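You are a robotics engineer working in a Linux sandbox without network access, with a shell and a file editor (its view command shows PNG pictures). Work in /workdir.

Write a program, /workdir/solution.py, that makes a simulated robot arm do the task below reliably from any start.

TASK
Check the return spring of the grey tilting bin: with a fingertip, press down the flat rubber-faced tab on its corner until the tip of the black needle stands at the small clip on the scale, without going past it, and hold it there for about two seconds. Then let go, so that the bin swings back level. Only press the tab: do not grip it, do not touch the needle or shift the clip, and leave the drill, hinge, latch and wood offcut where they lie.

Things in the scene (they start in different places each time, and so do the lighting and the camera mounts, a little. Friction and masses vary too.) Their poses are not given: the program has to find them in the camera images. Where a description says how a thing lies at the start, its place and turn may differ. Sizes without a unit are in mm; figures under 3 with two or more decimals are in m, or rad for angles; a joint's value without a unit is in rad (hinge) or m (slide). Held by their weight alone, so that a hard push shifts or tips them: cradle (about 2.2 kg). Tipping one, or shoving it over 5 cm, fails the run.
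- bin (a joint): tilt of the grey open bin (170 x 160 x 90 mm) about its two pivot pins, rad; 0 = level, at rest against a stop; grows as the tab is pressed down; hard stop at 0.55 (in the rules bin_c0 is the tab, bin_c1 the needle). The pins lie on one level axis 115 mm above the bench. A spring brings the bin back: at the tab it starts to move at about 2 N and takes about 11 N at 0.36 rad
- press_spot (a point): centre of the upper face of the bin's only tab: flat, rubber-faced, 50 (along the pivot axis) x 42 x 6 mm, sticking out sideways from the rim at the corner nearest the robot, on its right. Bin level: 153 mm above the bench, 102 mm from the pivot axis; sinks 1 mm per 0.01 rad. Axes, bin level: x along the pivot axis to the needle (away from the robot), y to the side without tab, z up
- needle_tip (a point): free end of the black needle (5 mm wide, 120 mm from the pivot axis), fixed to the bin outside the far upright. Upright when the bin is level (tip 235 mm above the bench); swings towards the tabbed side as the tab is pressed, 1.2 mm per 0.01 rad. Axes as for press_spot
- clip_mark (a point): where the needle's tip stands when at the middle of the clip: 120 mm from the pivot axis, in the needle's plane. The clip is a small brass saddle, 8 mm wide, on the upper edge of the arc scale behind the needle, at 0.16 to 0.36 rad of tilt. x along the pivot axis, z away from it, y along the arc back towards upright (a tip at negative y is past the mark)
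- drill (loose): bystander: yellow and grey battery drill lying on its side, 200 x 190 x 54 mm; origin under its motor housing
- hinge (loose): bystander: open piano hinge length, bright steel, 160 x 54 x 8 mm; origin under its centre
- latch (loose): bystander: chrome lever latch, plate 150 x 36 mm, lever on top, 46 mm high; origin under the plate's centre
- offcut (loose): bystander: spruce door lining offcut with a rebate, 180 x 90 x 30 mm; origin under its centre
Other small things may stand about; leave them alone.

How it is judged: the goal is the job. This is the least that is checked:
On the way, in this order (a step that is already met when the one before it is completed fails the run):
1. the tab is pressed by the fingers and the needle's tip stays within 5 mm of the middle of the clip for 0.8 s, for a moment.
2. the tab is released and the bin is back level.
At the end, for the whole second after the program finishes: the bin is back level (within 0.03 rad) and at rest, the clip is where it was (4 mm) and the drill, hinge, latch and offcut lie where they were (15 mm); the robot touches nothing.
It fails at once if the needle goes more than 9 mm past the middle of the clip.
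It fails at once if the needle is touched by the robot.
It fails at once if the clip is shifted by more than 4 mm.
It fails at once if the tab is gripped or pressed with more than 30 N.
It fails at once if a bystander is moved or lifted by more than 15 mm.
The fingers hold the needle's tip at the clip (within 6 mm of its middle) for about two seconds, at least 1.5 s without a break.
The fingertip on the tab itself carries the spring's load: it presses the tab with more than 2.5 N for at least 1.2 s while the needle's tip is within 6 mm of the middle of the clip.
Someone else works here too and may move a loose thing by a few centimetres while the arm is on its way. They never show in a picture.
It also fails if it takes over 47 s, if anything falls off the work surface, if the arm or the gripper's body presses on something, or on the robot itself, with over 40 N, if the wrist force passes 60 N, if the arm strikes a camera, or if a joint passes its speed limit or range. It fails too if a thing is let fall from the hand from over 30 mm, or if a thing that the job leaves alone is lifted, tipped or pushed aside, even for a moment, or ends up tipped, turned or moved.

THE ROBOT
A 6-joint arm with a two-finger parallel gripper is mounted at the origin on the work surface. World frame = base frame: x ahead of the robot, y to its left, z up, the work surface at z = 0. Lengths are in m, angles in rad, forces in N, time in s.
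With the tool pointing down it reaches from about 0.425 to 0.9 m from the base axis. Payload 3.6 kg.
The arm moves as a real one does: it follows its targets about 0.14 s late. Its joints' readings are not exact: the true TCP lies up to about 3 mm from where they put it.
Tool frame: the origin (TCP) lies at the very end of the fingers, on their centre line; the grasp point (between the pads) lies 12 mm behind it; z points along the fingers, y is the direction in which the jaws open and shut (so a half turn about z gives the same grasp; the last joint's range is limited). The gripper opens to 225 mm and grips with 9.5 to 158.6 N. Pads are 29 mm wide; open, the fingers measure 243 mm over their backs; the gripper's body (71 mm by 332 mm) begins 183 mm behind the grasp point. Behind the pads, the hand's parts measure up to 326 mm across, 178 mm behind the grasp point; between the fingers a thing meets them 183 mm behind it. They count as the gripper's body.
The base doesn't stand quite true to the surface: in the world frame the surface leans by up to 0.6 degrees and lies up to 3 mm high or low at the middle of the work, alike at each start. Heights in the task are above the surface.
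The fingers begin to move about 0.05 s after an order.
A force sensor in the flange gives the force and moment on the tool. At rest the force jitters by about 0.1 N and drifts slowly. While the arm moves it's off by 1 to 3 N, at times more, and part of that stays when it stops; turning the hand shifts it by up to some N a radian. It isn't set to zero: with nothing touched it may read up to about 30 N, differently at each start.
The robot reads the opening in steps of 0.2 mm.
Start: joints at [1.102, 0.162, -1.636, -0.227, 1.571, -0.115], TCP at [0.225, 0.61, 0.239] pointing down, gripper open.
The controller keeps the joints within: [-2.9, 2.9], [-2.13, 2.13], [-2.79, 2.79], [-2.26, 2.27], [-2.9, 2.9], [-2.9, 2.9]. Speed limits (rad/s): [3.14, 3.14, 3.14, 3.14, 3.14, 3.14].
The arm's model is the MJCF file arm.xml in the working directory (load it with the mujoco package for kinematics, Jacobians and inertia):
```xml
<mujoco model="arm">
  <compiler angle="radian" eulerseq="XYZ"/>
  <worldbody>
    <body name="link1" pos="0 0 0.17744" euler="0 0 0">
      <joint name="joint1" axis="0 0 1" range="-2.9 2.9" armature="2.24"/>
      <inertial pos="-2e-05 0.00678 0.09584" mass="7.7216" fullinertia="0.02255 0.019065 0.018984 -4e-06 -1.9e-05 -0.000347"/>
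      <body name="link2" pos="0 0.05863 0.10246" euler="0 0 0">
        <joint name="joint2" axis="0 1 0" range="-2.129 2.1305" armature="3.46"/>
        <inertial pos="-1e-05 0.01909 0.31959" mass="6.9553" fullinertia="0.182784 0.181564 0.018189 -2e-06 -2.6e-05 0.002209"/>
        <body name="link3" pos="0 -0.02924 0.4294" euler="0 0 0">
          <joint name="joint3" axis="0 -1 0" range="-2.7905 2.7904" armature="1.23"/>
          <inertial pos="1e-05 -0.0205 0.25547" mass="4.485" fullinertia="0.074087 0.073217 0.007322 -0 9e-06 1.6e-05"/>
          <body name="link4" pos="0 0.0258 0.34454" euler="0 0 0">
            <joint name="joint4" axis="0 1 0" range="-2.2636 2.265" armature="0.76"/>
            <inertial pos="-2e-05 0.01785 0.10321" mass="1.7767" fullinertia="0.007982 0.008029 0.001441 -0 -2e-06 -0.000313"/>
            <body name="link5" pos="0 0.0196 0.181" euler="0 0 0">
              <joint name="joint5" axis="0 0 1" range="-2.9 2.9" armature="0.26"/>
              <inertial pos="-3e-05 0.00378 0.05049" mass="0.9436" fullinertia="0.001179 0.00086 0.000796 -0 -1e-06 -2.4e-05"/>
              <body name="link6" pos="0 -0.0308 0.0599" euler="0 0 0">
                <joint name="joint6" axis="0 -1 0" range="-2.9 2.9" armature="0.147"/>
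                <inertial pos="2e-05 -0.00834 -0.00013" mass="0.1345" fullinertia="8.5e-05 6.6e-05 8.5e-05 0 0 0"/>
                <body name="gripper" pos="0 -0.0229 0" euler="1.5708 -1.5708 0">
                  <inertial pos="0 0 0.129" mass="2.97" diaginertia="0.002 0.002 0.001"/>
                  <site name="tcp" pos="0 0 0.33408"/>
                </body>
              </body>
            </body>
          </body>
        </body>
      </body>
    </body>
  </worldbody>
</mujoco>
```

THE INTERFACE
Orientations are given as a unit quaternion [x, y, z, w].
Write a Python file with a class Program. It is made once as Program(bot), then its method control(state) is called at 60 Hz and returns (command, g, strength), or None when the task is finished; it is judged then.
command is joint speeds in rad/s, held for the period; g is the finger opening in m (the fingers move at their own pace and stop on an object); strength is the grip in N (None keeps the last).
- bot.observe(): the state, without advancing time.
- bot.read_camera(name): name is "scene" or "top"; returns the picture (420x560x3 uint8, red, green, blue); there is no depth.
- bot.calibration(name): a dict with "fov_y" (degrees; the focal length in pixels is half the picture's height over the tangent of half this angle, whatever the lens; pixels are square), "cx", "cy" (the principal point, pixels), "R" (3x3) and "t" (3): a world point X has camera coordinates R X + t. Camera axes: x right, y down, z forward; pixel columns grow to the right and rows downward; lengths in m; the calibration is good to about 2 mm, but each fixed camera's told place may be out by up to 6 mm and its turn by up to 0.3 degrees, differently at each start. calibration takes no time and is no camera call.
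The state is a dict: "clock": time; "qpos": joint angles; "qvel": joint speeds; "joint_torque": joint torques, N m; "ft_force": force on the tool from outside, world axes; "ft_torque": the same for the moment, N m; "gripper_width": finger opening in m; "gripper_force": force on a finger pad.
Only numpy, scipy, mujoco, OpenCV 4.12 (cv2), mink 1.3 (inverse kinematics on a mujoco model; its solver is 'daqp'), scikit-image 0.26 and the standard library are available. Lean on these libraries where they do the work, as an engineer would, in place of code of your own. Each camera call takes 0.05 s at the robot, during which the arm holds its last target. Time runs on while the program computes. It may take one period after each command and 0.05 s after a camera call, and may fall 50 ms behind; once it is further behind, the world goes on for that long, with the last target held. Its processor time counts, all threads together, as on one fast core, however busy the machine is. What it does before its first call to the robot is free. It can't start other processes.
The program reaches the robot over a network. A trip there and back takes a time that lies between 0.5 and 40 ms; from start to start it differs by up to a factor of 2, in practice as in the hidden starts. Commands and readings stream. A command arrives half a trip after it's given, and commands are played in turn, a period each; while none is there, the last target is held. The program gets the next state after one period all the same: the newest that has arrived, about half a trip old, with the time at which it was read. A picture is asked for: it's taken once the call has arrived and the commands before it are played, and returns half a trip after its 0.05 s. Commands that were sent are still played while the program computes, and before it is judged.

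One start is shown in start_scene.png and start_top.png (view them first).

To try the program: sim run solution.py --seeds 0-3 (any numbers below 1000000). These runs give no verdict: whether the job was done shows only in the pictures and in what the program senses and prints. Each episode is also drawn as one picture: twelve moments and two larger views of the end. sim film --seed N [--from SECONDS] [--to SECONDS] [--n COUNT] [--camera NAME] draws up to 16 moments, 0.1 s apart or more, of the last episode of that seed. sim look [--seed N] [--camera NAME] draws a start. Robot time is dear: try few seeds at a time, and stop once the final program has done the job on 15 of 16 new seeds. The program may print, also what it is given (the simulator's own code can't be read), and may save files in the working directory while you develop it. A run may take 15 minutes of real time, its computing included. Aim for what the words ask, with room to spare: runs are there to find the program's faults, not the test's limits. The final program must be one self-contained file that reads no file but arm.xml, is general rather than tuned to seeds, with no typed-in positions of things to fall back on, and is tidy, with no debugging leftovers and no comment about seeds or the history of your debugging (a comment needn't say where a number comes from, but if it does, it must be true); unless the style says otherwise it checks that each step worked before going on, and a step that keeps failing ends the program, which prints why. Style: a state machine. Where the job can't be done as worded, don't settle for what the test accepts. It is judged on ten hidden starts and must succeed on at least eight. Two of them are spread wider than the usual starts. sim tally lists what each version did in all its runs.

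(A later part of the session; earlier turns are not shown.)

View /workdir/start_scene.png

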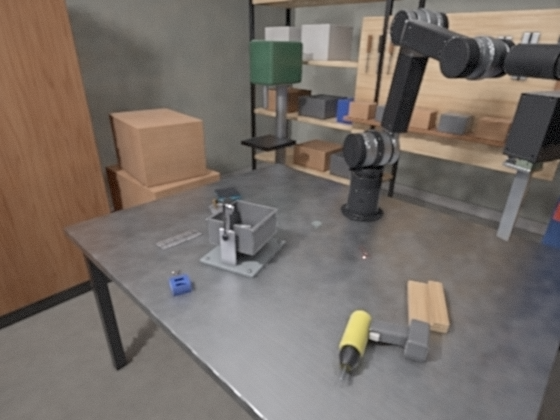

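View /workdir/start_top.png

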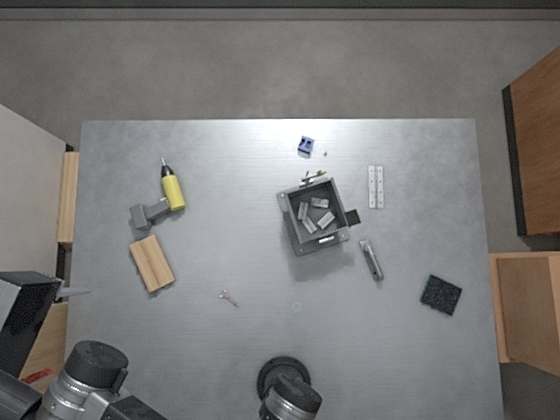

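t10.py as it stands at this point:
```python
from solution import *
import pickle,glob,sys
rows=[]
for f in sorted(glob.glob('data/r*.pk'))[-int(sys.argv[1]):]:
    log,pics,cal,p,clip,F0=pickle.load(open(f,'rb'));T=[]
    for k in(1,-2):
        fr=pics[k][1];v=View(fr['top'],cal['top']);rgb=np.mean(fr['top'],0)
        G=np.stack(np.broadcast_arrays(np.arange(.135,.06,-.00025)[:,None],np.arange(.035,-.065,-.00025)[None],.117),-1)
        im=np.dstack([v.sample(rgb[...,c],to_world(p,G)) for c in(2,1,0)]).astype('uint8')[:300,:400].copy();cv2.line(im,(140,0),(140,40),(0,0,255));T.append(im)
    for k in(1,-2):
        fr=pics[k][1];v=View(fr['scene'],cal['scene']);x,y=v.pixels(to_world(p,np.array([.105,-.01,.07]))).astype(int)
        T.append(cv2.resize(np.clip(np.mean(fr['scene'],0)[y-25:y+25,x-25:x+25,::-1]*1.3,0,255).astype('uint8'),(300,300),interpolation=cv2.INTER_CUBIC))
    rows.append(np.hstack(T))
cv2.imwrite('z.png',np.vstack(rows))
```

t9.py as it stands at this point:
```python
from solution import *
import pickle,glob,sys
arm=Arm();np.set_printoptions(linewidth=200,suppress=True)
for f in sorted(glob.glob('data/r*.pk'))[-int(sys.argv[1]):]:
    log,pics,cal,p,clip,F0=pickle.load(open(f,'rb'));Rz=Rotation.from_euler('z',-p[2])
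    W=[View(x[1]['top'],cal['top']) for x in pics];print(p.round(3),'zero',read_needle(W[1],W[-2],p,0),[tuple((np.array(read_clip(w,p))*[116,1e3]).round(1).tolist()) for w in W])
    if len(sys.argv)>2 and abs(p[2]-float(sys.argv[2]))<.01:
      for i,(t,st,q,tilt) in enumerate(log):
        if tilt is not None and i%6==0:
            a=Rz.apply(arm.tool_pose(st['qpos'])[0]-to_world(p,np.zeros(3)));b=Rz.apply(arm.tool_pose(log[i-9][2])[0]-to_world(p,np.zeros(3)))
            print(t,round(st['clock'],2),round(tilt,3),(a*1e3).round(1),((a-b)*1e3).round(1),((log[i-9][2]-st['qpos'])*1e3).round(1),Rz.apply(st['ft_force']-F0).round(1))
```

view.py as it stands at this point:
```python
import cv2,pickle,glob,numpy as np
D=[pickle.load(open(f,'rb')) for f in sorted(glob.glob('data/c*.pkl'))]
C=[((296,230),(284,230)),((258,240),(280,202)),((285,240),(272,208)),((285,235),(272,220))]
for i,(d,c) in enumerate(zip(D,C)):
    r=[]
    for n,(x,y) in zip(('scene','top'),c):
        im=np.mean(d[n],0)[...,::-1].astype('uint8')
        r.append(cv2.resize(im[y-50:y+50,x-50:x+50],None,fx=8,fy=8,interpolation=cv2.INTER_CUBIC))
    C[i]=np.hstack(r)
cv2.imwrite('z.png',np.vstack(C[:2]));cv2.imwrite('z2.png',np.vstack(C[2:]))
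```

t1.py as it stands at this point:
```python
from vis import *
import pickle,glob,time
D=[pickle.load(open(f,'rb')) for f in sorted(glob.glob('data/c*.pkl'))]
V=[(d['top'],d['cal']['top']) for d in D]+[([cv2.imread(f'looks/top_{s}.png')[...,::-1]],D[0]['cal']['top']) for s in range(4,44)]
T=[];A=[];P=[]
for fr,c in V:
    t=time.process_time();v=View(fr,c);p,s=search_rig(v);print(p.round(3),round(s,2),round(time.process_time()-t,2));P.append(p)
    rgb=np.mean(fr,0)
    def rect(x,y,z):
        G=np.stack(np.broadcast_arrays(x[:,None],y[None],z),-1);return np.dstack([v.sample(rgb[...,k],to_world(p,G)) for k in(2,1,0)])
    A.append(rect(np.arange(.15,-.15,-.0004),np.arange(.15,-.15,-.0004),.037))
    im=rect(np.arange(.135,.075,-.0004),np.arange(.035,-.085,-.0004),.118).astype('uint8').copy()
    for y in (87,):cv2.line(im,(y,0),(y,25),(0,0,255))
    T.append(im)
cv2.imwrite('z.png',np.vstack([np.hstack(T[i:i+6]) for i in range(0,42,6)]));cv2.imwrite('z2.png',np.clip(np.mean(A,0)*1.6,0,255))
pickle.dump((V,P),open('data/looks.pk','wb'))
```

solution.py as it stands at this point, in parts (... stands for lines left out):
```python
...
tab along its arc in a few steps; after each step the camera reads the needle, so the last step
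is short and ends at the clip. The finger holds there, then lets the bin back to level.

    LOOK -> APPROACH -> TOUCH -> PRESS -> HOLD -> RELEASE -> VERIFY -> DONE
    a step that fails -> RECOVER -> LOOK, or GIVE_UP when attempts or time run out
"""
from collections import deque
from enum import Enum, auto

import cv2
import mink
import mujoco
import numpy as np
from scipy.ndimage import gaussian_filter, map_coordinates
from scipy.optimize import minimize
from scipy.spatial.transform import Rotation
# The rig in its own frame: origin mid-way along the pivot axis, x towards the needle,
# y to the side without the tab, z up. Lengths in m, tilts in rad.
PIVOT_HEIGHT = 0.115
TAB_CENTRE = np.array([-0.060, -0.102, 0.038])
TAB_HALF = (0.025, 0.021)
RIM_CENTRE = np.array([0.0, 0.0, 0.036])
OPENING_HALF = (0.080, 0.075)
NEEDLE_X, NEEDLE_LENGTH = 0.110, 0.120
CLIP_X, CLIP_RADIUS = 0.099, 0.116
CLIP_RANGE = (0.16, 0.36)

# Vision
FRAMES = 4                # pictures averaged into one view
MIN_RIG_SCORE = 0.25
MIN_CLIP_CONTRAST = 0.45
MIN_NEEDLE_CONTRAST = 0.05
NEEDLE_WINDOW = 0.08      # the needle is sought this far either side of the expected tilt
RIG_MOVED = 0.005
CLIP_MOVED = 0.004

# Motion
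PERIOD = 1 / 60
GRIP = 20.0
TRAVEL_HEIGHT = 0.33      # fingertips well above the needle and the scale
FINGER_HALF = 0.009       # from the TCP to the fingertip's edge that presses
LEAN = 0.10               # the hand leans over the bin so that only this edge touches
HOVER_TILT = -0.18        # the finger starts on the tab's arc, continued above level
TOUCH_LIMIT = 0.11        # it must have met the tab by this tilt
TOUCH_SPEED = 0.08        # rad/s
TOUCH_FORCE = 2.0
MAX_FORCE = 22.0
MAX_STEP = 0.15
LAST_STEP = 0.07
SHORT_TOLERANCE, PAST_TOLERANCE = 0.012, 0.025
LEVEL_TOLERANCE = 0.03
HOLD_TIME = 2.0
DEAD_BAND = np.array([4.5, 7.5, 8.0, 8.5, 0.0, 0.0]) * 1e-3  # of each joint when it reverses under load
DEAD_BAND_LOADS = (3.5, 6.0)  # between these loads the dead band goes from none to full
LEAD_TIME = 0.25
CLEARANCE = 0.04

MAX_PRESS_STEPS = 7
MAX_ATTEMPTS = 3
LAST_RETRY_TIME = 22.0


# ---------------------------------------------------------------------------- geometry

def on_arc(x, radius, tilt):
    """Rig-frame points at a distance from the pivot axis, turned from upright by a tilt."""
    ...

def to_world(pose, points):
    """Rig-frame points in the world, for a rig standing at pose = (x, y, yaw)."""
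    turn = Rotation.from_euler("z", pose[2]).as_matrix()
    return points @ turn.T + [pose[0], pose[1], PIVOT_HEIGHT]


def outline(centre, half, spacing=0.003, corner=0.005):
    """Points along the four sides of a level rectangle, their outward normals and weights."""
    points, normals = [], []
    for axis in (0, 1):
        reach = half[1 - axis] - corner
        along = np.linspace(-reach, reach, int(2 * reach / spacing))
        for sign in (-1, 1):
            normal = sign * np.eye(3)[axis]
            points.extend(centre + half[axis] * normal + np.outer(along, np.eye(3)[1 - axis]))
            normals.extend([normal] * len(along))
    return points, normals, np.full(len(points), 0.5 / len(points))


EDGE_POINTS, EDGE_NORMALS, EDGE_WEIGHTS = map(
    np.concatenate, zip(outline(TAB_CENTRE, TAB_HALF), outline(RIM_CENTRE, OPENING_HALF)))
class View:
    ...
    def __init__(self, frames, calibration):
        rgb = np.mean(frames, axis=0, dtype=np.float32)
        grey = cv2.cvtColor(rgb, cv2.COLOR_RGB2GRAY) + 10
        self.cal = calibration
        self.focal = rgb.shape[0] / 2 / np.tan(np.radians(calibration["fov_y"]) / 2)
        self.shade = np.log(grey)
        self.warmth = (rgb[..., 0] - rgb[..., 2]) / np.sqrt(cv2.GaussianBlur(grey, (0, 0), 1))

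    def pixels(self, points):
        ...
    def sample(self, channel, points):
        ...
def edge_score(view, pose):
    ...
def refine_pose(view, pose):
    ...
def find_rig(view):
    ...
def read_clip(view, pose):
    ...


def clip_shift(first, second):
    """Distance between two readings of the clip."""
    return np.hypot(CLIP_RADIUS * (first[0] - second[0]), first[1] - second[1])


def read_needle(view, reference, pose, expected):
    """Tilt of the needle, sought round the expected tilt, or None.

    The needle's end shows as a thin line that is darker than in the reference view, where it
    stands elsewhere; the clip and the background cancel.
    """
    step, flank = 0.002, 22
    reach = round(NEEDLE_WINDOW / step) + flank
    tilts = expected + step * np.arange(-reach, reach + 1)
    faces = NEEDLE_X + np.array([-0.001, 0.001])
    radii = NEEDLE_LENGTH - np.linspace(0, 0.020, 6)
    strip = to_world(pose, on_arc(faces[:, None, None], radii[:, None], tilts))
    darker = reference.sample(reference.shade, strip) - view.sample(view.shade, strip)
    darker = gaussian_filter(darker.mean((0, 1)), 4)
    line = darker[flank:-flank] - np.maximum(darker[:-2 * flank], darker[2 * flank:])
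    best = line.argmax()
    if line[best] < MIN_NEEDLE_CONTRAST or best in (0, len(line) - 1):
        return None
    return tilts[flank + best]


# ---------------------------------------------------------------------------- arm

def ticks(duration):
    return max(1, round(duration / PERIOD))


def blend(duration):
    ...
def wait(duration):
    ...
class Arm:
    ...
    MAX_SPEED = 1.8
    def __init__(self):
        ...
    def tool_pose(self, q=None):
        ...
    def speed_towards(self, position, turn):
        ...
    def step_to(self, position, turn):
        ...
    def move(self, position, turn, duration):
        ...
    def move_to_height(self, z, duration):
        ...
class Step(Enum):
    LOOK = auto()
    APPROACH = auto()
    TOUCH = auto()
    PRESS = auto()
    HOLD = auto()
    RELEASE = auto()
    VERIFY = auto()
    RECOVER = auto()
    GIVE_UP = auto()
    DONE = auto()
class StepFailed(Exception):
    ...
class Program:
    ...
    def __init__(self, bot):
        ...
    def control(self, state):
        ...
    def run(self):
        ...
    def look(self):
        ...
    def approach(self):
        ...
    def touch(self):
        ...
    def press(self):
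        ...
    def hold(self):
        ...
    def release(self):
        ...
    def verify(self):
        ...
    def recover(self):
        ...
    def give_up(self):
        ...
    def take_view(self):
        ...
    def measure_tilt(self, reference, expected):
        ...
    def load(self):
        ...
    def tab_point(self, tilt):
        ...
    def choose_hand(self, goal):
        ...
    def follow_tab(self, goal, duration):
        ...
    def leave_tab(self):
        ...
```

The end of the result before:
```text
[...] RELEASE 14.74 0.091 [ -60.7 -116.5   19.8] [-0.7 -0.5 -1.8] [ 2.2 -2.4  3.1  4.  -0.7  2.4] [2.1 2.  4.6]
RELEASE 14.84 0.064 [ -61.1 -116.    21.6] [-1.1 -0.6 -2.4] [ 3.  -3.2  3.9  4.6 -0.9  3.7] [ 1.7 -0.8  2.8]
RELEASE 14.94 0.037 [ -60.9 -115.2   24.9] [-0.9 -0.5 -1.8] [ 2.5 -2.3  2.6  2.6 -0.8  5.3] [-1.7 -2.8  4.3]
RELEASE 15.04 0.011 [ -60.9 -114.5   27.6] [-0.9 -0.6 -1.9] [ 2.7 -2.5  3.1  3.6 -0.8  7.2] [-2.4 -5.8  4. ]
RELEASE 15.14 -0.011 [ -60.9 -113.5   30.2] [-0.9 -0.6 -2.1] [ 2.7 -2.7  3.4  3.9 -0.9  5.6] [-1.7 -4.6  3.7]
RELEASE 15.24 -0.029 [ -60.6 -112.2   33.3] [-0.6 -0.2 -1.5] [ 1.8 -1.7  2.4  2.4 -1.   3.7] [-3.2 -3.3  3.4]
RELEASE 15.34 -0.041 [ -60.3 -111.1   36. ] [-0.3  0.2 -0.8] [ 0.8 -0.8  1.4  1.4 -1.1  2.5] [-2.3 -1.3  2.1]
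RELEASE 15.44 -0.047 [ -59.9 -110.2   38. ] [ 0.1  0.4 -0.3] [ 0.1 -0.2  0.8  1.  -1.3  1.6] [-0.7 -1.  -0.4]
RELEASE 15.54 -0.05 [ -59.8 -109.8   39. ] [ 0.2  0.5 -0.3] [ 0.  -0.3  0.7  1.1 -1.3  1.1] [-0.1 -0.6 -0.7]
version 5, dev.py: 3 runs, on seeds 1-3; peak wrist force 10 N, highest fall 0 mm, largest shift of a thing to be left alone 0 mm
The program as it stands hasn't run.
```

```bash
cd /workdir; sed -i 's/DEAD_BAND_LOADS = (3.5, 6.0)/DEAD_BAND_LOADS = (3.0, 5.0)/; s/LAST_RETRY_TIME = 22.0/LAST_RETRY_TIME = 17.0/' solution.py; cat solution.py dev_tail.py > dev.py; for s in 26 27 28 41; do sim run dev.py --seeds $s | grep -v -e drawn -e ' run$' -e printed; done; python t10.py 4; python t9.py 4
for s in $(seq 44 203); do f=$(sim look --seed $s --camera top | awk '/picture/{print $2}'); mv $f looks/top_$s.png; done
cat > t12.py <<'E'
import solution
from solution import *
import pickle,glob
cal=pickle.load(open(sorted(glob.glob('data/c*.pkl'))[0],'rb'))['cal']['top'];R=[];T=[]
for s in range(4,204):
    im=cv2.imread(f'looks/top_{s}.png');v=View([im[...,::-1]],cal);p=find_rig(v)
    if p is None:print(s,'no rig');continue
    c=read_clip(v,p)
    if c is None:print(s,'no clip');c=(0,0)
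    R.append([s,*p,edge_score(v,p),*c])
    G=np.stack(np.broadcast_arrays(np.arange(.135,.08,-.0007)[:,None],np.arange(.025,-.065,-.0007)[None],.117),-1)
    t=np.dstack([v.sample(im[...,k].astype('f4'),to_world(p,G)) for k in range(3)]).astype('uint8').copy();x=int((.025+.116*np.sin(c[0]))/.0007);cv2.line(t,(x,0),(x,25),(0,0,255));cv2.line(t,(36,0),(36,12),(0,255,0));cv2.putText(t,str(s),(95,12),0,.4,(255,0,0));T.append(t)
R=np.array(R);np.set_printoptions(suppress=True,precision=3,linewidth=150);print(R.min(0),R.max(0),R.mean(0));print(R[np.argsort(R[:,4])[:6]]);c=np.sort(R[:,5]);print(c[:10],c[-10:],np.mean(c-np.linspace(.16,.36,len(c))))
for k in(1,2,3):print(R[np.argsort(R[:,k])[[0,1,-2,-1]]])
T+=[T[0]*0]*(210-len(T));cv2.imwrite('z2.png',np.vstack([np.hstack(T[i:i+14]) for i in range(0,210,14)]))
E
python t12.py
```

View /workdir/z.png

View /workdir/z2.png

```text
seed 26: ran (22.9 s, 0.35 s of it while the program computed)
  peaks (forces smoothed over 0.04 s; joint_speed as a share of its limit): {'wrist_N': 11.87, 'joint_speed': 0.32}
    exp 0.168 got 0.188 clip 0.334 [-3.   3.4  5.7]
    exp 0.264 got 0.258 clip 0.334 [-3.5  3.5  8.1]
    exp 0.334 got 0.316 clip 0.334 [-3.6  3.2  9.1]
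    exp 0.334 got 0.334 clip 0.334 [-3.7  2.5  9.6]
    Held at 0.334 rad with 9.5 N, 0.0 mm short of the clip's middle.
    exp 0.000 got 0.014 clip 0.334 [ 0.3  0.  -0.8]
    The bin is back level; the clip is within 0.8 mm of its place.
    [0.544 0.021 0.17 ]
seed 27: ran (21.36 s, 0.3 s of it while the program computed)
  peaks (forces smoothed over 0.04 s; joint_speed as a share of its limit): {'wrist_N': 10.99, 'joint_speed': 0.33}
    exp 0.168 got 0.150 clip 0.328 [-3.4  0.6  4.5]
    exp 0.258 got 0.238 clip 0.328 [-3.2  1.3  7.1]
    exp 0.328 got 0.320 clip 0.328 [-2.5  2.4  9. ]
    Held at 0.320 rad with 8.9 N, 1.0 mm short of the clip's middle.
    exp 0.000 got -0.004 clip 0.328 [-0.4  0.1 -0.7]
    The bin is back level; the clip is within 0.5 mm of its place.
    [ 0.623 -0.033 -0.148]
seed 28: ran (19.52 s, 0.28 s of it while the program computed)
  peaks (forces smoothed over 0.04 s; joint_speed as a share of its limit): {'wrist_N': 6.71, 'joint_speed': 0.21}
    exp 0.089 got 0.099 clip 0.159 [-1.3  1.   3.8]
    exp 0.159 got 0.145 clip 0.159 [-1.9  2.4  5.1]
    exp 0.159 got 0.159 clip 0.159 [-2.2  2.   5.6]
    Held at 0.159 rad with 5.6 N, 0.0 mm short of the clip's middle.
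    exp 0.000 got 0.010 clip 0.159 [-0.3 -0.3 -0.8]
    The bin is back level; the clip is within 0.2 mm of its place.
    [ 0.594  0.226 -0.375]
seed 41: ran (28.9 s, 0.92 s of it while the program computed)
  peaks (forces smoothed over 0.04 s; joint_speed as a share of its limit): {'wrist_N': 4.23, 'joint_speed': 0.3}
    APPROACH failed: the rig is no longer where it was seen
    APPROACH failed: the rig is no longer where it was seen
    APPROACH failed: the rig is no longer where it was seen
    Giving up.
    [0.616 0.142 0.251]
[0.544 0.021 0.17 ] zero 0.014 [(39.2, -0.1), (38.4, -0.7), (38.9, -0.7), (38.3, -0.7), (37.8, 0.2), (37.7, 0.3), (38.1, -0.8)]
[ 0.623 -0.033 -0.148] zero -0.002 [(38.1, -2.7), (38.0, -2.8), (37.9, -3.0), (37.9, -2.8), (36.8, -0.8), (37.6, -3.0)]
[ 0.594  0.226 -0.375] zero 0.01 [(18.4, -0.1), (18.5, -0.5), (18.4, 0.0), (18.7, 0.4), (18.8, 0.3), (18.4, -0.1)]
[ 4.     0.45  -0.115 -0.377  0.34   0.151 -0.004] [203.      0.648   0.249   0.426   0.738   0.363   0.006] [103.5     0.548   0.058   0.01    0.589   0.268   0.001]
[[ 41.      0.618   0.161   0.276   0.34    0.331   0.004]
 [ 71.      0.568   0.078   0.137   0.343   0.207  -0.   ]
 [174.      0.536   0.219  -0.022   0.363   0.184   0.001]
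 [122.      0.592   0.071  -0.195   0.366   0.317  -0.002]
 [ 21.      0.611   0.108  -0.293   0.367   0.297   0.002]
 [ 59.      0.558   0.246  -0.099   0.373   0.197   0.004]]
[0.151 0.155 0.158 0.158 0.164 0.166 0.168 0.169 0.173 0.174] [0.347 0.347 0.348 0.348 0.349 0.349 0.349 0.358 0.362 0.363] 0.00820633664972967
[[195.      0.45   -0.111  -0.158   0.653   0.272   0.002]
 [ 75.      0.451  -0.008   0.184   0.639   0.336  -0.002]
 [ 66.      0.645  -0.001   0.121   0.653   0.255   0.003]
 [137.      0.648  -0.011   0.135   0.632   0.251  -0.004]]
[[ 80.      0.57   -0.115   0.074   0.667   0.277  -0.002]
 [113.      0.515  -0.114   0.122   0.55    0.259   0.002]
 [183.      0.556   0.247  -0.303   0.5     0.337   0.001]
 [116.      0.527   0.249   0.426   0.397   0.275   0.005]]
[[112.      0.578   0.115  -0.377   0.585   0.166   0.   ]
 [ 89.      0.536   0.014  -0.373   0.634   0.277   0.003]
 [ 44.      0.485   0.126   0.425   0.638   0.204   0.   ]
 [116.      0.527   0.249   0.426   0.397   0.275   0.005]]
Traceback (most recent call last):
  File "/workdir/t9.py", line 6, in <module>
    W=[View(x[1]['top'],cal['top']) for x in pics];print(p.round(3),'zero',read_needle(W[1],W[-2],p,0),[tuple((np.array(read_clip(w,p))*[116,1e3]).round(1).tolist()) for w in W])
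                                                                                                               ~~~~~~~~~~~~~~~~~~~~~~~~^~~~~~~~~~
TypeError: unsupported operand type(s) for *: 'NoneType' and 'float'
```

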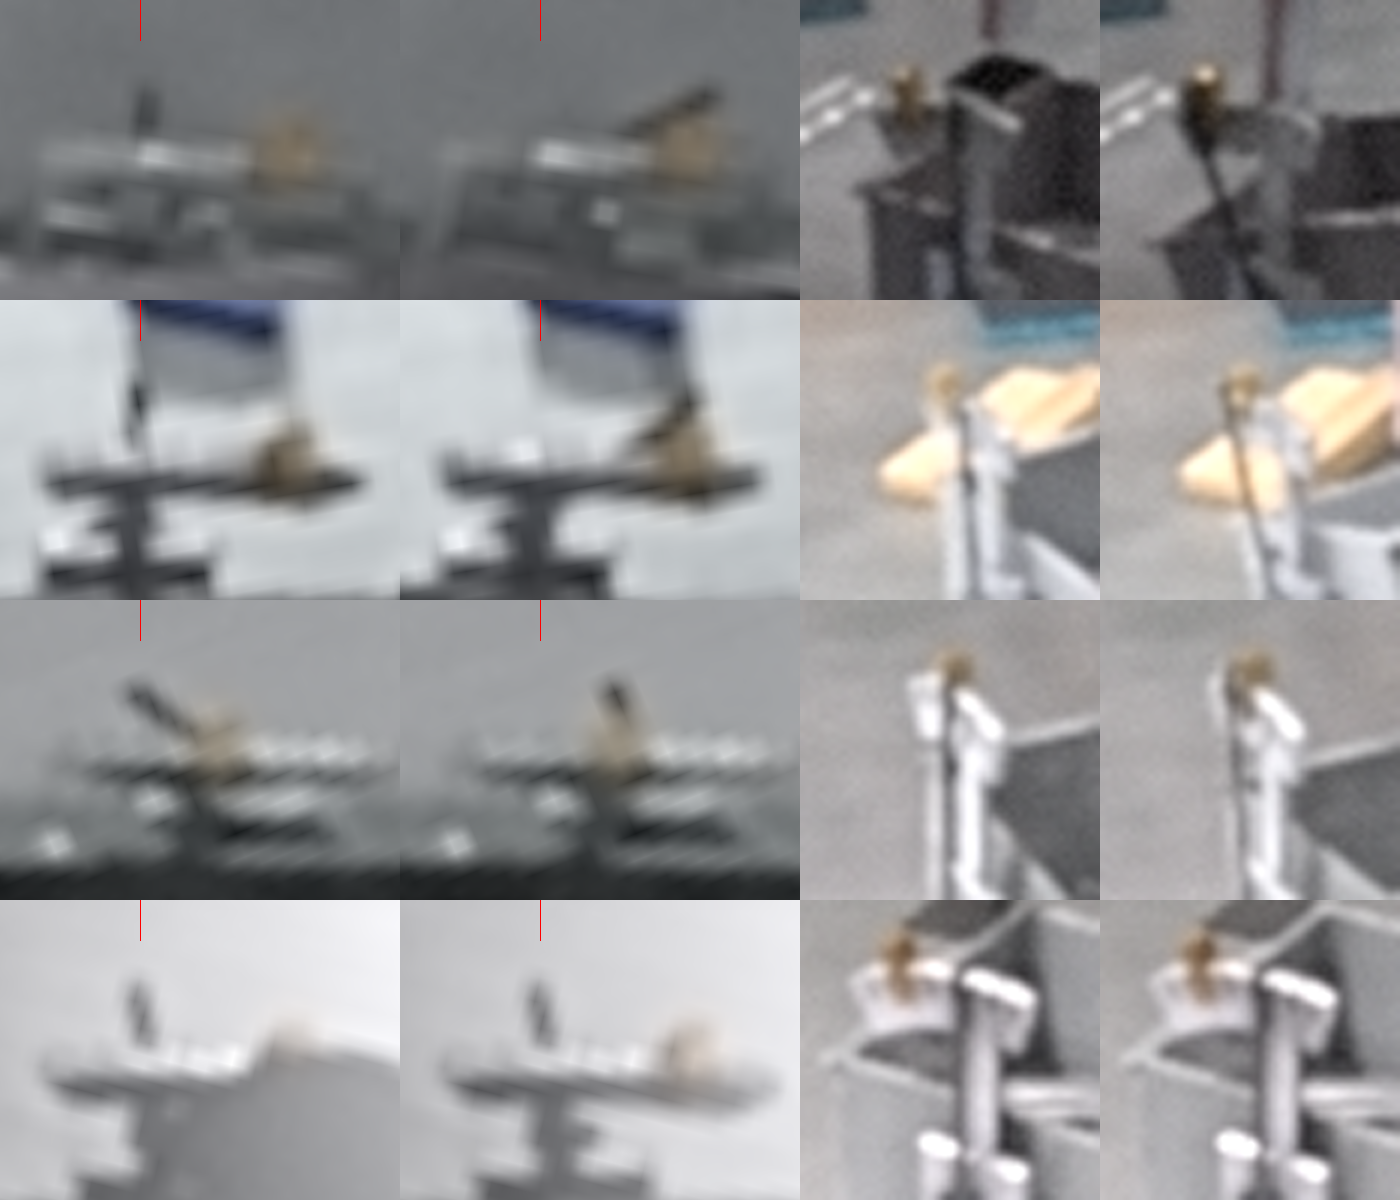

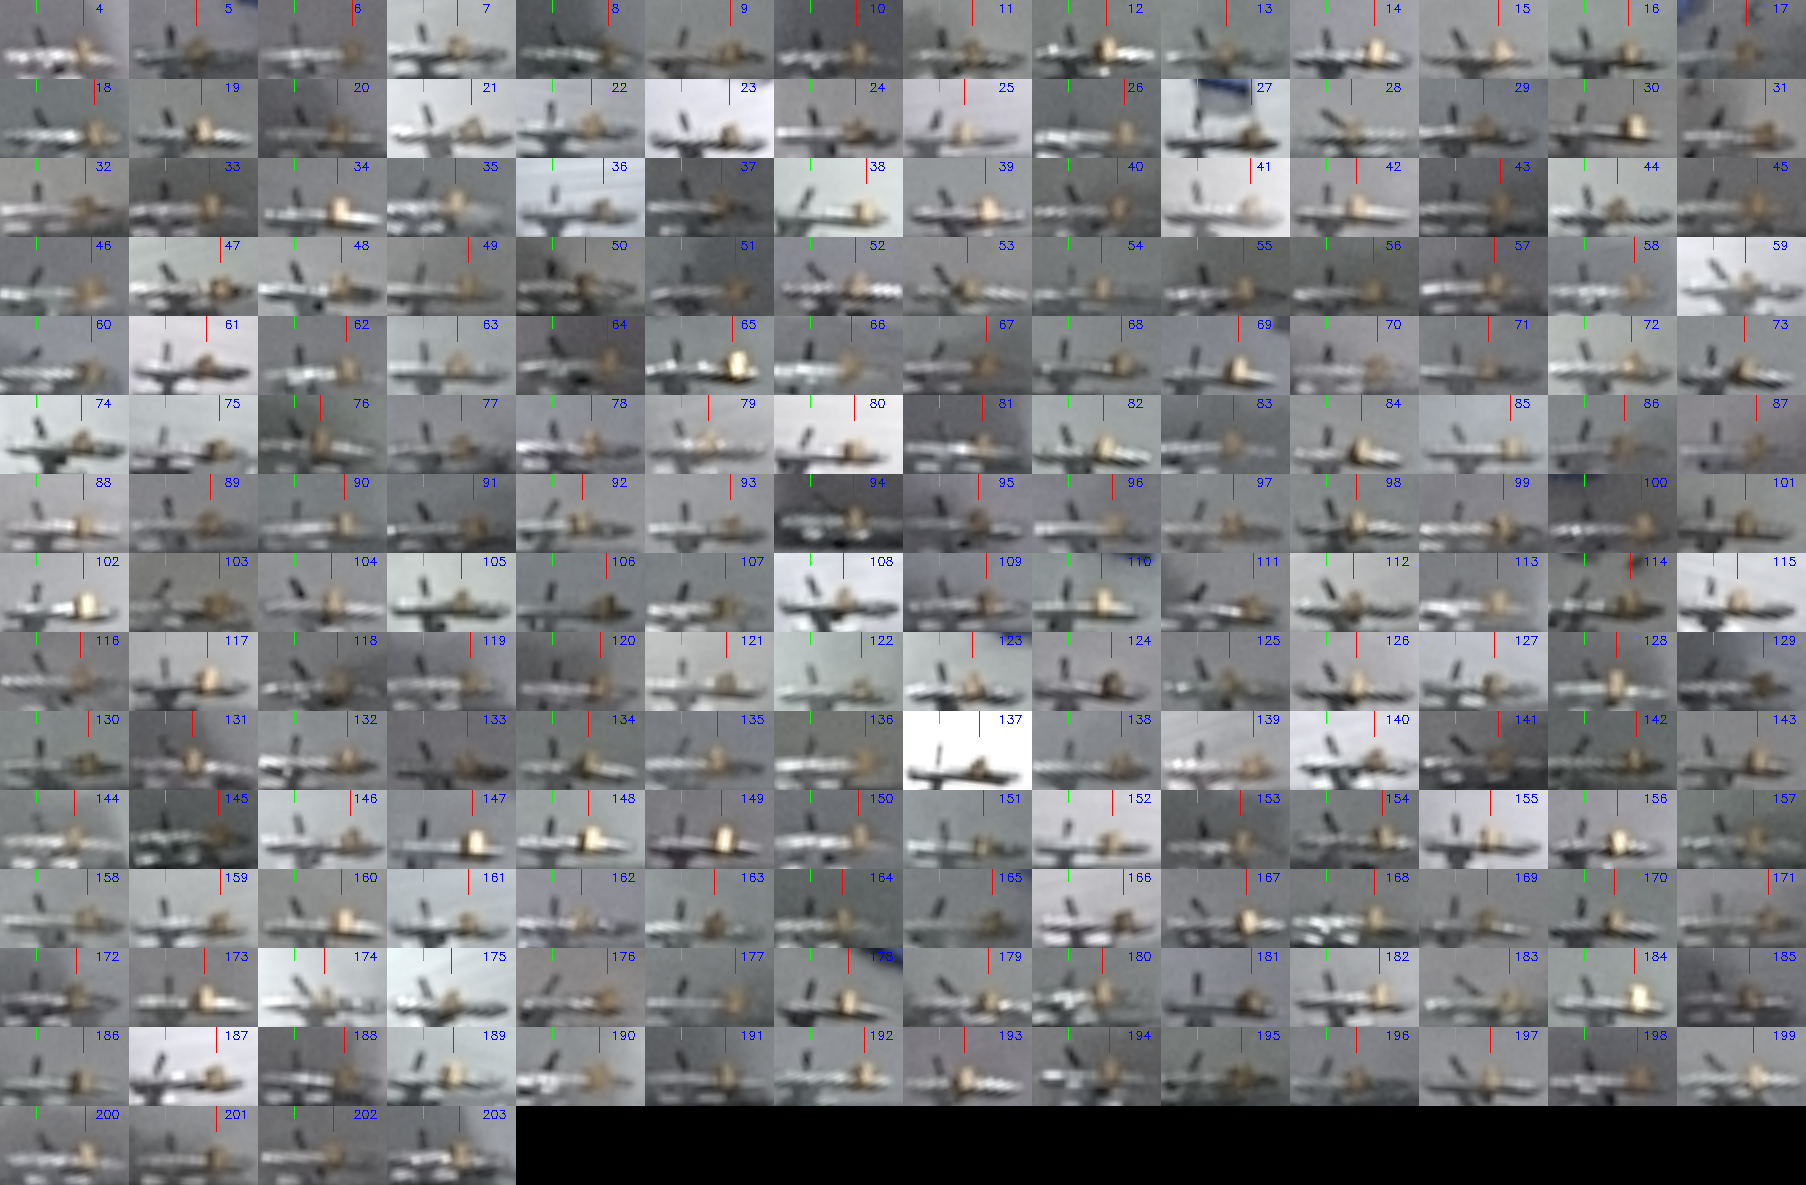

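```bash
cd /workdir; cat > chk.py <<'E'
# independent check from the scene camera: needle tip minus clip, mm (positive = past)
from solution import *
import pickle,glob,sys
def scene_check(pics,cal,p,clip,NX=.112,CX=.099):
    A,B=[View(pics[k][1]['scene'],cal['scene']) for k in(1,-2)]
    c=A.pixels(to_world(p,on_arc(CX,.118,clip[0])));x,y=c.round().astype(int)
    w=A.warmth;b=(gaussian_filter(w,1.2)-gaussian_filter(w,4))[y-6:y+7,x-6:x+7];i,j=np.unravel_index(b.argmax(),b.shape);y+=i-6;x+=j-6
    q=w[y-4:y+5,x-4:x+5];q=q-np.median(w[y-7:y+8,x-7:x+8]);q=np.clip(q-.45*q[4,4],0,None);g=np.arange(-4,5);off=np.array([x+q.sum(0)@g/q.sum(),y+q.sum(1)@g/q.sum()])-c
    def line(V,t0):
        best=(-9,);r=np.linspace(.012,.098,40)
        for a in np.arange(-.006,.0061,.0005):
            ts=t0+np.arange(-.07,.07,.004)
            P=on_arc(NX,r[:,None],ts)+np.array([0,1,0])*a*(1-r[:,None,None]/.12)
            uv=V.pixels(to_world(p,P))+off
            S=lambda d:map_coordinates(V.shade,[uv[...,1],uv[...,0]+d],order=3,mode='nearest') if 0 else cv2.remap(V.shade,(uv[...,0]+d).astype('f4'),uv[...,1].astype('f4'),cv2.INTER_CUBIC)
            s=(np.minimum(S(1.6),S(-1.6))-S(0)).mean(0)
            best=max(best,(s.max(),ts[s.argmax()],a))
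        return best
    cam=-cal['scene']['R'].T@cal['scene']['t'];d=Rotation.from_euler('z',-p[2]).apply(cam-to_world(p,np.array([.1,-.03,.1])))
    return d[1]/d[0],line(A,0),line(B,clip[0]),off
if __name__=='__main__':
  T=[]
  for f in sorted(glob.glob('data/r*.pk'))[-int(sys.argv[1]):]:
    log,pics,cal,p,clip,F0=pickle.load(open(f,'rb'))
    if pics[-1][0]!='VERIFY':continue
    tn,l0,l1,off=scene_check(pics,cal,p,clip)
    W=[View(x[1]['top'],cal['top']) for x in pics];n1=read_needle(W[-2],W[1],p,clip[0]);n0=read_needle(W[1],W[-2],p,0)
    print(p.round(2),'clip %.3f dx %.1f top: n0 %.3f past %.1f travel %.3f| tan %.2f scene: n0 %.3f (%.2f) past %.1f (%.2f) travel %.3f'%(clip[0],clip[1]*1e3,n0,(n1-clip[0])*120,n1-n0,tn,l0[1],l0[0],(l1[1]-clip[0])*120,l1[0],l1[1]-l0[1]),off.round(1))
    G=to_world(p,on_arc(np.arange(.125,.095,-.0002)[:,None],.12,np.arange(-.08,.45,.0002/.12)))
    im=cv2.cvtColor(np.clip(128+250*(W[-2].sample(W[-2].shade,G)-W[1].sample(W[1].shade,G)),0,255).astype('uint8'),8)
    for t in(n0,n1):cv2.circle(im,(int((t+.08)*600),75),2,(0,0,255))
    T.append(im)
  T+=[T[0]*0]*(-len(T)%4);cv2.imwrite('z.png',np.vstack([np.hstack(T[i:i+4]) for i in range(0,len(T),4)]))
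E
python chk.py 11
```

View /workdir/z.png

```text
[0.48 0.03 0.06] clip 0.177 dx -1.2 top: n0 0.002 past -1.2 travel 0.165| tan 0.90 scene: n0 0.014 (0.03) past -1.2 (0.07) travel 0.153 [0.9 3.6]
[0.6  0.02 0.36] clip 0.234 dx -1.5 top: n0 0.016 past -1.0 travel 0.210| tan 0.56 scene: n0 -0.014 (0.11) past 1.2 (0.24) travel 0.258 [-3.4  4.1]
[ 0.59  0.05 -0.33] clip 0.276 dx -0.8 top: n0 0.008 past -1.2 travel 0.258| tan 2.67 scene: n0 -0.002 (0.17) past -2.2 (0.12) travel 0.260 [3.2 3.6]
[ 0.58  0.05 -0.33] clip 0.297 dx -0.5 top: n0 0.024 past -0.7 travel 0.267| tan 2.77 scene: n0 -0.070 (-0.01) past -8.4 (-0.02) travel 0.297 [-8.2  3.6]
[0.48 0.03 0.06] clip 0.177 dx -1.2 top: n0 0.002 past -1.0 travel 0.167| tan 0.90 scene: n0 0.014 (0.03) past -1.2 (0.07) travel 0.153 [0.9 3.6]
[ 0.59  0.05 -0.33] clip 0.276 dx -0.8 top: n0 0.008 past -1.2 travel 0.258| tan 2.67 scene: n0 -0.002 (0.17) past -5.0 (0.10) travel 0.236 [3.2 3.6]
[0.6  0.02 0.36] clip 0.234 dx -1.5 top: n0 0.016 past -0.5 travel 0.214| tan 0.56 scene: n0 -0.014 (0.11) past 1.2 (0.23) travel 0.258 [-3.4  4.1]
[0.54 0.02 0.17] clip 0.334 dx -0.4 top: n0 0.014 past 0.0 travel 0.320| tan 0.79 scene: n0 0.038 (0.15) past 3.6 (0.22) travel 0.326 [-1.   6.1]
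[ 0.62 -0.03 -0.15] clip 0.328 dx -2.8 top: n0 -0.002 past -1.0 travel 0.322| tan 2.05 scene: n0 -0.058 (0.23) past -6.0 (0.13) travel 0.336 [1.7 4.4]
[ 0.59  0.23 -0.38] clip 0.159 dx -0.3 top: n0 0.010 past 0.0 travel 0.149| tan 2.27 scene: n0 -0.038 (0.31) past -4.1 (0.16) travel 0.163 [-0.6  2.9]
```

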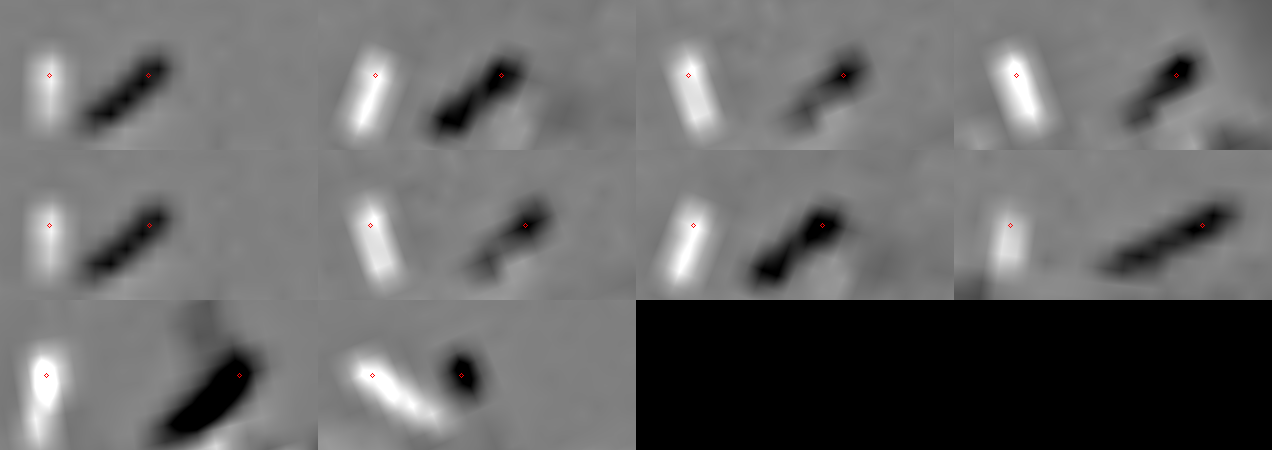

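```bash
cd /workdir; python - <<'E'
s=open('solution.py').read()
def rep(a,b):
    global s
    assert a in s,a
    s=s.replace(a,b)
a=s.index("def read_needle");b=s.index("# ---------------------------------------------------------------------------- arm")
s=s[:a]+'''def needle_template(eye, tilt, cell):
    """The needle's end as seen from the rig-frame point eye, drawn blurred on the level plane
    through its tip. Rows run along x and columns along y, with the tip in the middle."""
    half = round(0.016 / cell)
    tip = on_arc(NEEDLE_X, NEEDLE_LENGTH, tilt)
    box = list(product((NEEDLE_X - NEEDLE_THICKNESS / 2, NEEDLE_X + NEEDLE_THICKNESS / 2),
                       (-NEEDLE_WIDTH / 2, NEEDLE_WIDTH / 2), (0.0, NEEDLE_LENGTH)))
    rays = Rotation.from_euler("x", tilt).apply(box) - eye
    corners = eye + rays * (tip[2] - eye[2]) / rays[:, 2:] - tip
    shape = np.zeros((2 * half + 1,) * 2, np.float32)
    cv2.fillConvexPoly(shape, cv2.convexHull(np.round(corners[:, 1::-1] / cell + half).astype(np.int32)), 1.0)
    return gaussian_filter(shape, BLUR / cell), half


def read_needle(view, reference, pose, expected):
    """Tilt of the needle, sought round the expected tilt, or None.

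    The needle's end is darker than in the reference view, where it stands elsewhere; the clip
    and the background cancel. Only the part that shows beyond the scale and the clip is matched.
    """
    cell = 0.00025
    inner, outer, side = (round(size / cell) for size in (0.006, 0.008, 0.009))
    slack, window = round(0.002 / cell), round(NEEDLE_WINDOW * NEEDLE_LENGTH / cell)
    template, mid = needle_template(to_rig(pose, view.eye), expected, cell)
    template = template[mid - inner:mid + outer + 1, mid - side:mid + side + 1]
    template = template - template.mean()

    tip = on_arc(NEEDLE_X, NEEDLE_LENGTH, expected)
    xs = cell * np.arange(-inner - slack, outer + slack + 1)
    ys = cell * np.arange(-side - window, side + window + 1)
    patch = to_world(pose, tip + np.stack(np.broadcast_arrays(xs[:, None], ys, 0.0), -1))
    darker = reference.sample(reference.shade, patch) - view.sample(view.shade, patch)
    darker = np.clip(darker - np.median(darker), 0, None)
    contrast = cv2.matchTemplate(darker, template, cv2.TM_CCORR) / np.sum(template ** 2)
    row, column = np.unravel_index(contrast.argmax(), contrast.shape)
    if contrast[row, column] < MIN_NEEDLE_CONTRAST or column in (0, 2 * window):
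        return None
    return np.arcsin(-(tip[1] + cell * (column - window)) / NEEDLE_LENGTH)


'''+s[b:]
rep("NEEDLE_X, NEEDLE_LENGTH = 0.110, 0.120","NEEDLE_X, NEEDLE_LENGTH = 0.1125, 0.120\nNEEDLE_WIDTH, NEEDLE_THICKNESS = 0.005, 0.003")
rep("MIN_RIG_SCORE = 0.25","BLUR = 0.0016             # the top camera's blur at the needle\nMIN_RIG_SCORE = 0.22")
rep("MIN_CLIP_CONTRAST = 0.45","MIN_CLIP_CONTRAST = 0.35")
rep("from enum import Enum, auto\n","from enum import Enum, auto\nfrom itertools import product\n")
rep('''def outline(''','''def to_rig(pose, point):
    return Rotation.from_euler("z", -pose[2]).apply(point - [pose[0], pose[1], PIVOT_HEIGHT])


def outline(''')
rep('''        self.cal = calibration
''','''        self.cal = calibration
        self.eye = -calibration["R"].T @ calibration["t"]
''')
open('solution.py','w').write(s)
E
cat > t13.py <<'E'
import pickle,glob,sys
src=open('solution.py').read().replace("    if contrast[row, column] <","    INFO.append((round((row-slack)*cell*1e3,2),round(float(contrast[row,column]),2)))\n    if contrast[row, column] <")
exec(src)
F=[pickle.load(open(f,'rb')) for f in sorted(glob.glob('data/r*.pk'))[-8:]]
for NEEDLE_THICKNESS,BLUR in((.002,.0016),(.003,.0016),(.004,.0016),(.003,.0021)):
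  print(NEEDLE_THICKNESS,BLUR)
  for log,pics,cal,p,clip,F0 in F:
    if pics[-1][0]!='VERIFY':continue
    INFO=[];W=[View(x[1]['top'],cal['top']) for x in pics]
    n=[read_needle(W[1],W[-2],p,0)]+[read_needle(w,W[1],p,x[2]) for w,x in zip(W[2:-1],pics[2:-1])]
    z=[Arm().tool_pose([l for l in log if l[1]['clock']==x[3]][0][1]['qpos'])[0][2] for x in pics[2:-1]]
    zt=TAB_CENTRE[2]*np.cos(np.array(n[1:])-n[0])-.102*np.sin(np.array(n[1:])-n[0])+.115
    print(p.round(2),'%.3f'%clip[0],np.round(n,3),'past %.1f'%((n[-1]-clip[0])*120),'z err',((z-zt)*1e3).round(1),np.array(INFO).T.tolist())
E
python t13.py
```

```text
0.002 0.0016
[ 0.58  0.05 -0.33] 0.297 [0.017 0.174 0.223 0.302 0.31 ] past 1.6 z err [-1.2 -1.6 -1.4 -1.6] [[-1.0, -2.0, -2.0, -0.25, 0.0], [0.64, 0.62, 0.46, 0.55, 0.51]]
[0.48 0.03 0.06] 0.177 [-0.     0.122  0.179] past 0.3 z err [-1.2 -1.8] [[-0.75, -1.25, -1.5], [0.42, 0.45, 0.48]]
[ 0.59  0.05 -0.33] 0.276 [0.004 0.191 0.292] past 1.8 z err [-0.6  1.1] [[-0.75, -2.0, 0.5], [0.5, 0.41, 0.41]]
[0.6  0.02 0.36] 0.234 [0.017 0.194 0.245] past 1.3 z err [0.8 1.5] [[-2.0, -2.0, -1.0], [0.54, 0.48, 0.54]]
[0.54 0.02 0.17] 0.334 [0.015 0.21  0.275 0.339 0.365] past 3.7 z err [-0.3 -1.3 -2.4 -1.3] [[-2.0, 0.25, -1.0, -1.0, -0.5], [0.39, 0.38, 0.47, 0.53, 0.54]]
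[ 0.62 -0.03 -0.15] 0.328 [-0.002  0.153  0.245  0.326] past -0.3 z err [-2.7 -4.2 -4.9] [[-0.75, -2.0, -2.0, -2.0], [0.89, 0.78, 0.57, 0.88]]
[ 0.59  0.23 -0.38] 0.159 [-0.     0.079  0.14   0.153] past -0.8 z err [-0.   0.  -0.1] [[-1.75, -0.25, 0.0, 0.5], [0.68, 0.46, 0.49, 0.58]]
0.003 0.0016
[ 0.58  0.05 -0.33] 0.297 [0.017 0.174 0.223 0.3   0.308] past 1.3 z err [-1.2 -1.6 -1.6 -1.9] [[-1.25, -2.0, -2.0, -0.5, -0.25], [0.61, 0.59, 0.43, 0.51, 0.47]]
[0.48 0.03 0.06] 0.177 [-0.     0.12   0.179] past 0.3 z err [-1.4 -1.8] [[-1.0, -1.75, -1.5], [0.41, 0.42, 0.44]]
[ 0.59  0.05 -0.33] 0.276 [0.004 0.191 0.289] past 1.6 z err [-0.6  0.9] [[-1.0, -2.0, 0.25], [0.49, 0.4, 0.38]]
[0.6  0.02 0.36] 0.234 [0.017 0.194 0.245] past 1.3 z err [0.8 1.5] [[-2.0, -2.0, -1.25], [0.52, 0.45, 0.5]]
[0.54 0.02 0.17] 0.334 [0.013 0.208 0.273 0.339 0.363] past 3.5 z err [-0.3 -1.3 -2.2 -1.3] [[-2.0, 0.0, -1.25, -1.0, -0.5], [0.38, 0.35, 0.43, 0.47, 0.47]]
[ 0.62 -0.03 -0.15] 0.328 [-0.002  0.153  0.245  0.323] past -0.5 z err [-2.7 -4.2 -5.2] [[-1.0, -2.0, -2.0, -2.0], [0.86, 0.73, 0.52, 0.8]]
[ 0.59  0.23 -0.38] 0.159 [-0.     0.081  0.14   0.153] past -0.8 z err [ 0.2  0.  -0.1] [[-1.75, -0.5, 0.0, 0.25], [0.61, 0.42, 0.46, 0.54]]
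0.004 0.0016
[ 0.58  0.05 -0.33] 0.297 [0.017 0.174 0.223 0.3   0.308] past 1.3 z err [-1.2 -1.6 -1.6 -1.9] [[-1.5, -2.0, -2.0, -0.75, -0.5], [0.59, 0.57, 0.42, 0.48, 0.44]]
[0.48 0.03 0.06] 0.177 [0.002 0.12  0.177] past 0.0 z err [-1.6 -2.2] [[-1.5, -1.75, -1.75], [0.4, 0.4, 0.41]]
[ 0.59  0.05 -0.33] 0.276 [0.004 0.191 0.289] past 1.6 z err [-0.6  0.9] [[-1.25, -2.0, 0.25], [0.47, 0.38, 0.35]]
[0.6  0.02 0.36] 0.234 [0.017 0.194 0.245] past 1.3 z err [0.8 1.5] [[-2.0, -2.0, -1.25], [0.5, 0.42, 0.46]]
[0.54 0.02 0.17] 0.334 [0.015 0.208 0.273 0.339 0.361] past 3.2 z err [-0.5 -1.5 -2.4 -1.8] [[-2.0, -0.25, -1.25, -1.0, -0.75], [0.36, 0.32, 0.4, 0.43, 0.43]]
[ 0.62 -0.03 -0.15] 0.328 [-0.002  0.153  0.245  0.323] past -0.5 z err [-2.7 -4.2 -5.2] [[-1.25, -2.0, -2.0, -2.0], [0.84, 0.68, 0.49, 0.75]]
[ 0.59  0.23 -0.38] 0.159 [0.002 0.081 0.14  0.153] past -0.8 z err [-0.  -0.2 -0.3] [[-2.0, -0.75, -0.25, 0.25], [0.56, 0.38, 0.43, 0.51]]
0.003 0.0021
[ 0.58  0.05 -0.33] 0.297 [0.017 0.176 0.223 0.302 0.31 ] past 1.6 z err [-0.9 -1.6 -1.4 -1.6] [[-1.25, -2.0, -2.0, -0.5, -0.25], [0.69, 0.67, 0.49, 0.57, 0.52]]
[0.48 0.03 0.06] 0.177 [-0.     0.122  0.179] past 0.3 z err [-1.2 -1.8] [[-1.0, -1.5, -1.5], [0.47, 0.48, 0.5]]
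[ 0.59  0.05 -0.33] 0.276 [0.004 0.191 0.289] past 1.6 z err [-0.6  0.9] [[-1.0, -2.0, 0.25], [0.55, 0.45, 0.42]]
[0.6  0.02 0.36] 0.234 [0.017 0.194 0.247] past 1.5 z err [0.8 1.8] [[-2.0, -2.0, -1.0], [0.59, 0.51, 0.56]]
[0.54 0.02 0.17] 0.334 [0.013 0.21  0.275 0.339 0.365] past 3.7 z err [-0.  -1.1 -2.2 -1.1] [[-2.0, 0.0, -1.25, -1.0, -0.5], [0.43, 0.39, 0.49, 0.54, 0.54]]
[ 0.62 -0.03 -0.15] 0.328 [-0.002  0.155  0.247  0.326] past -0.3 z err [-2.5 -3.9 -4.9] [[-0.75, -2.0, -2.0, -2.0], [0.98, 0.81, 0.58, 0.92]]
[ 0.59  0.23 -0.38] 0.159 [-0.002  0.079  0.14   0.153] past -0.8 z err [0.2 0.3 0.1] [[-1.75, -0.5, 0.0, 0.25], [0.7, 0.47, 0.52, 0.61]]
```

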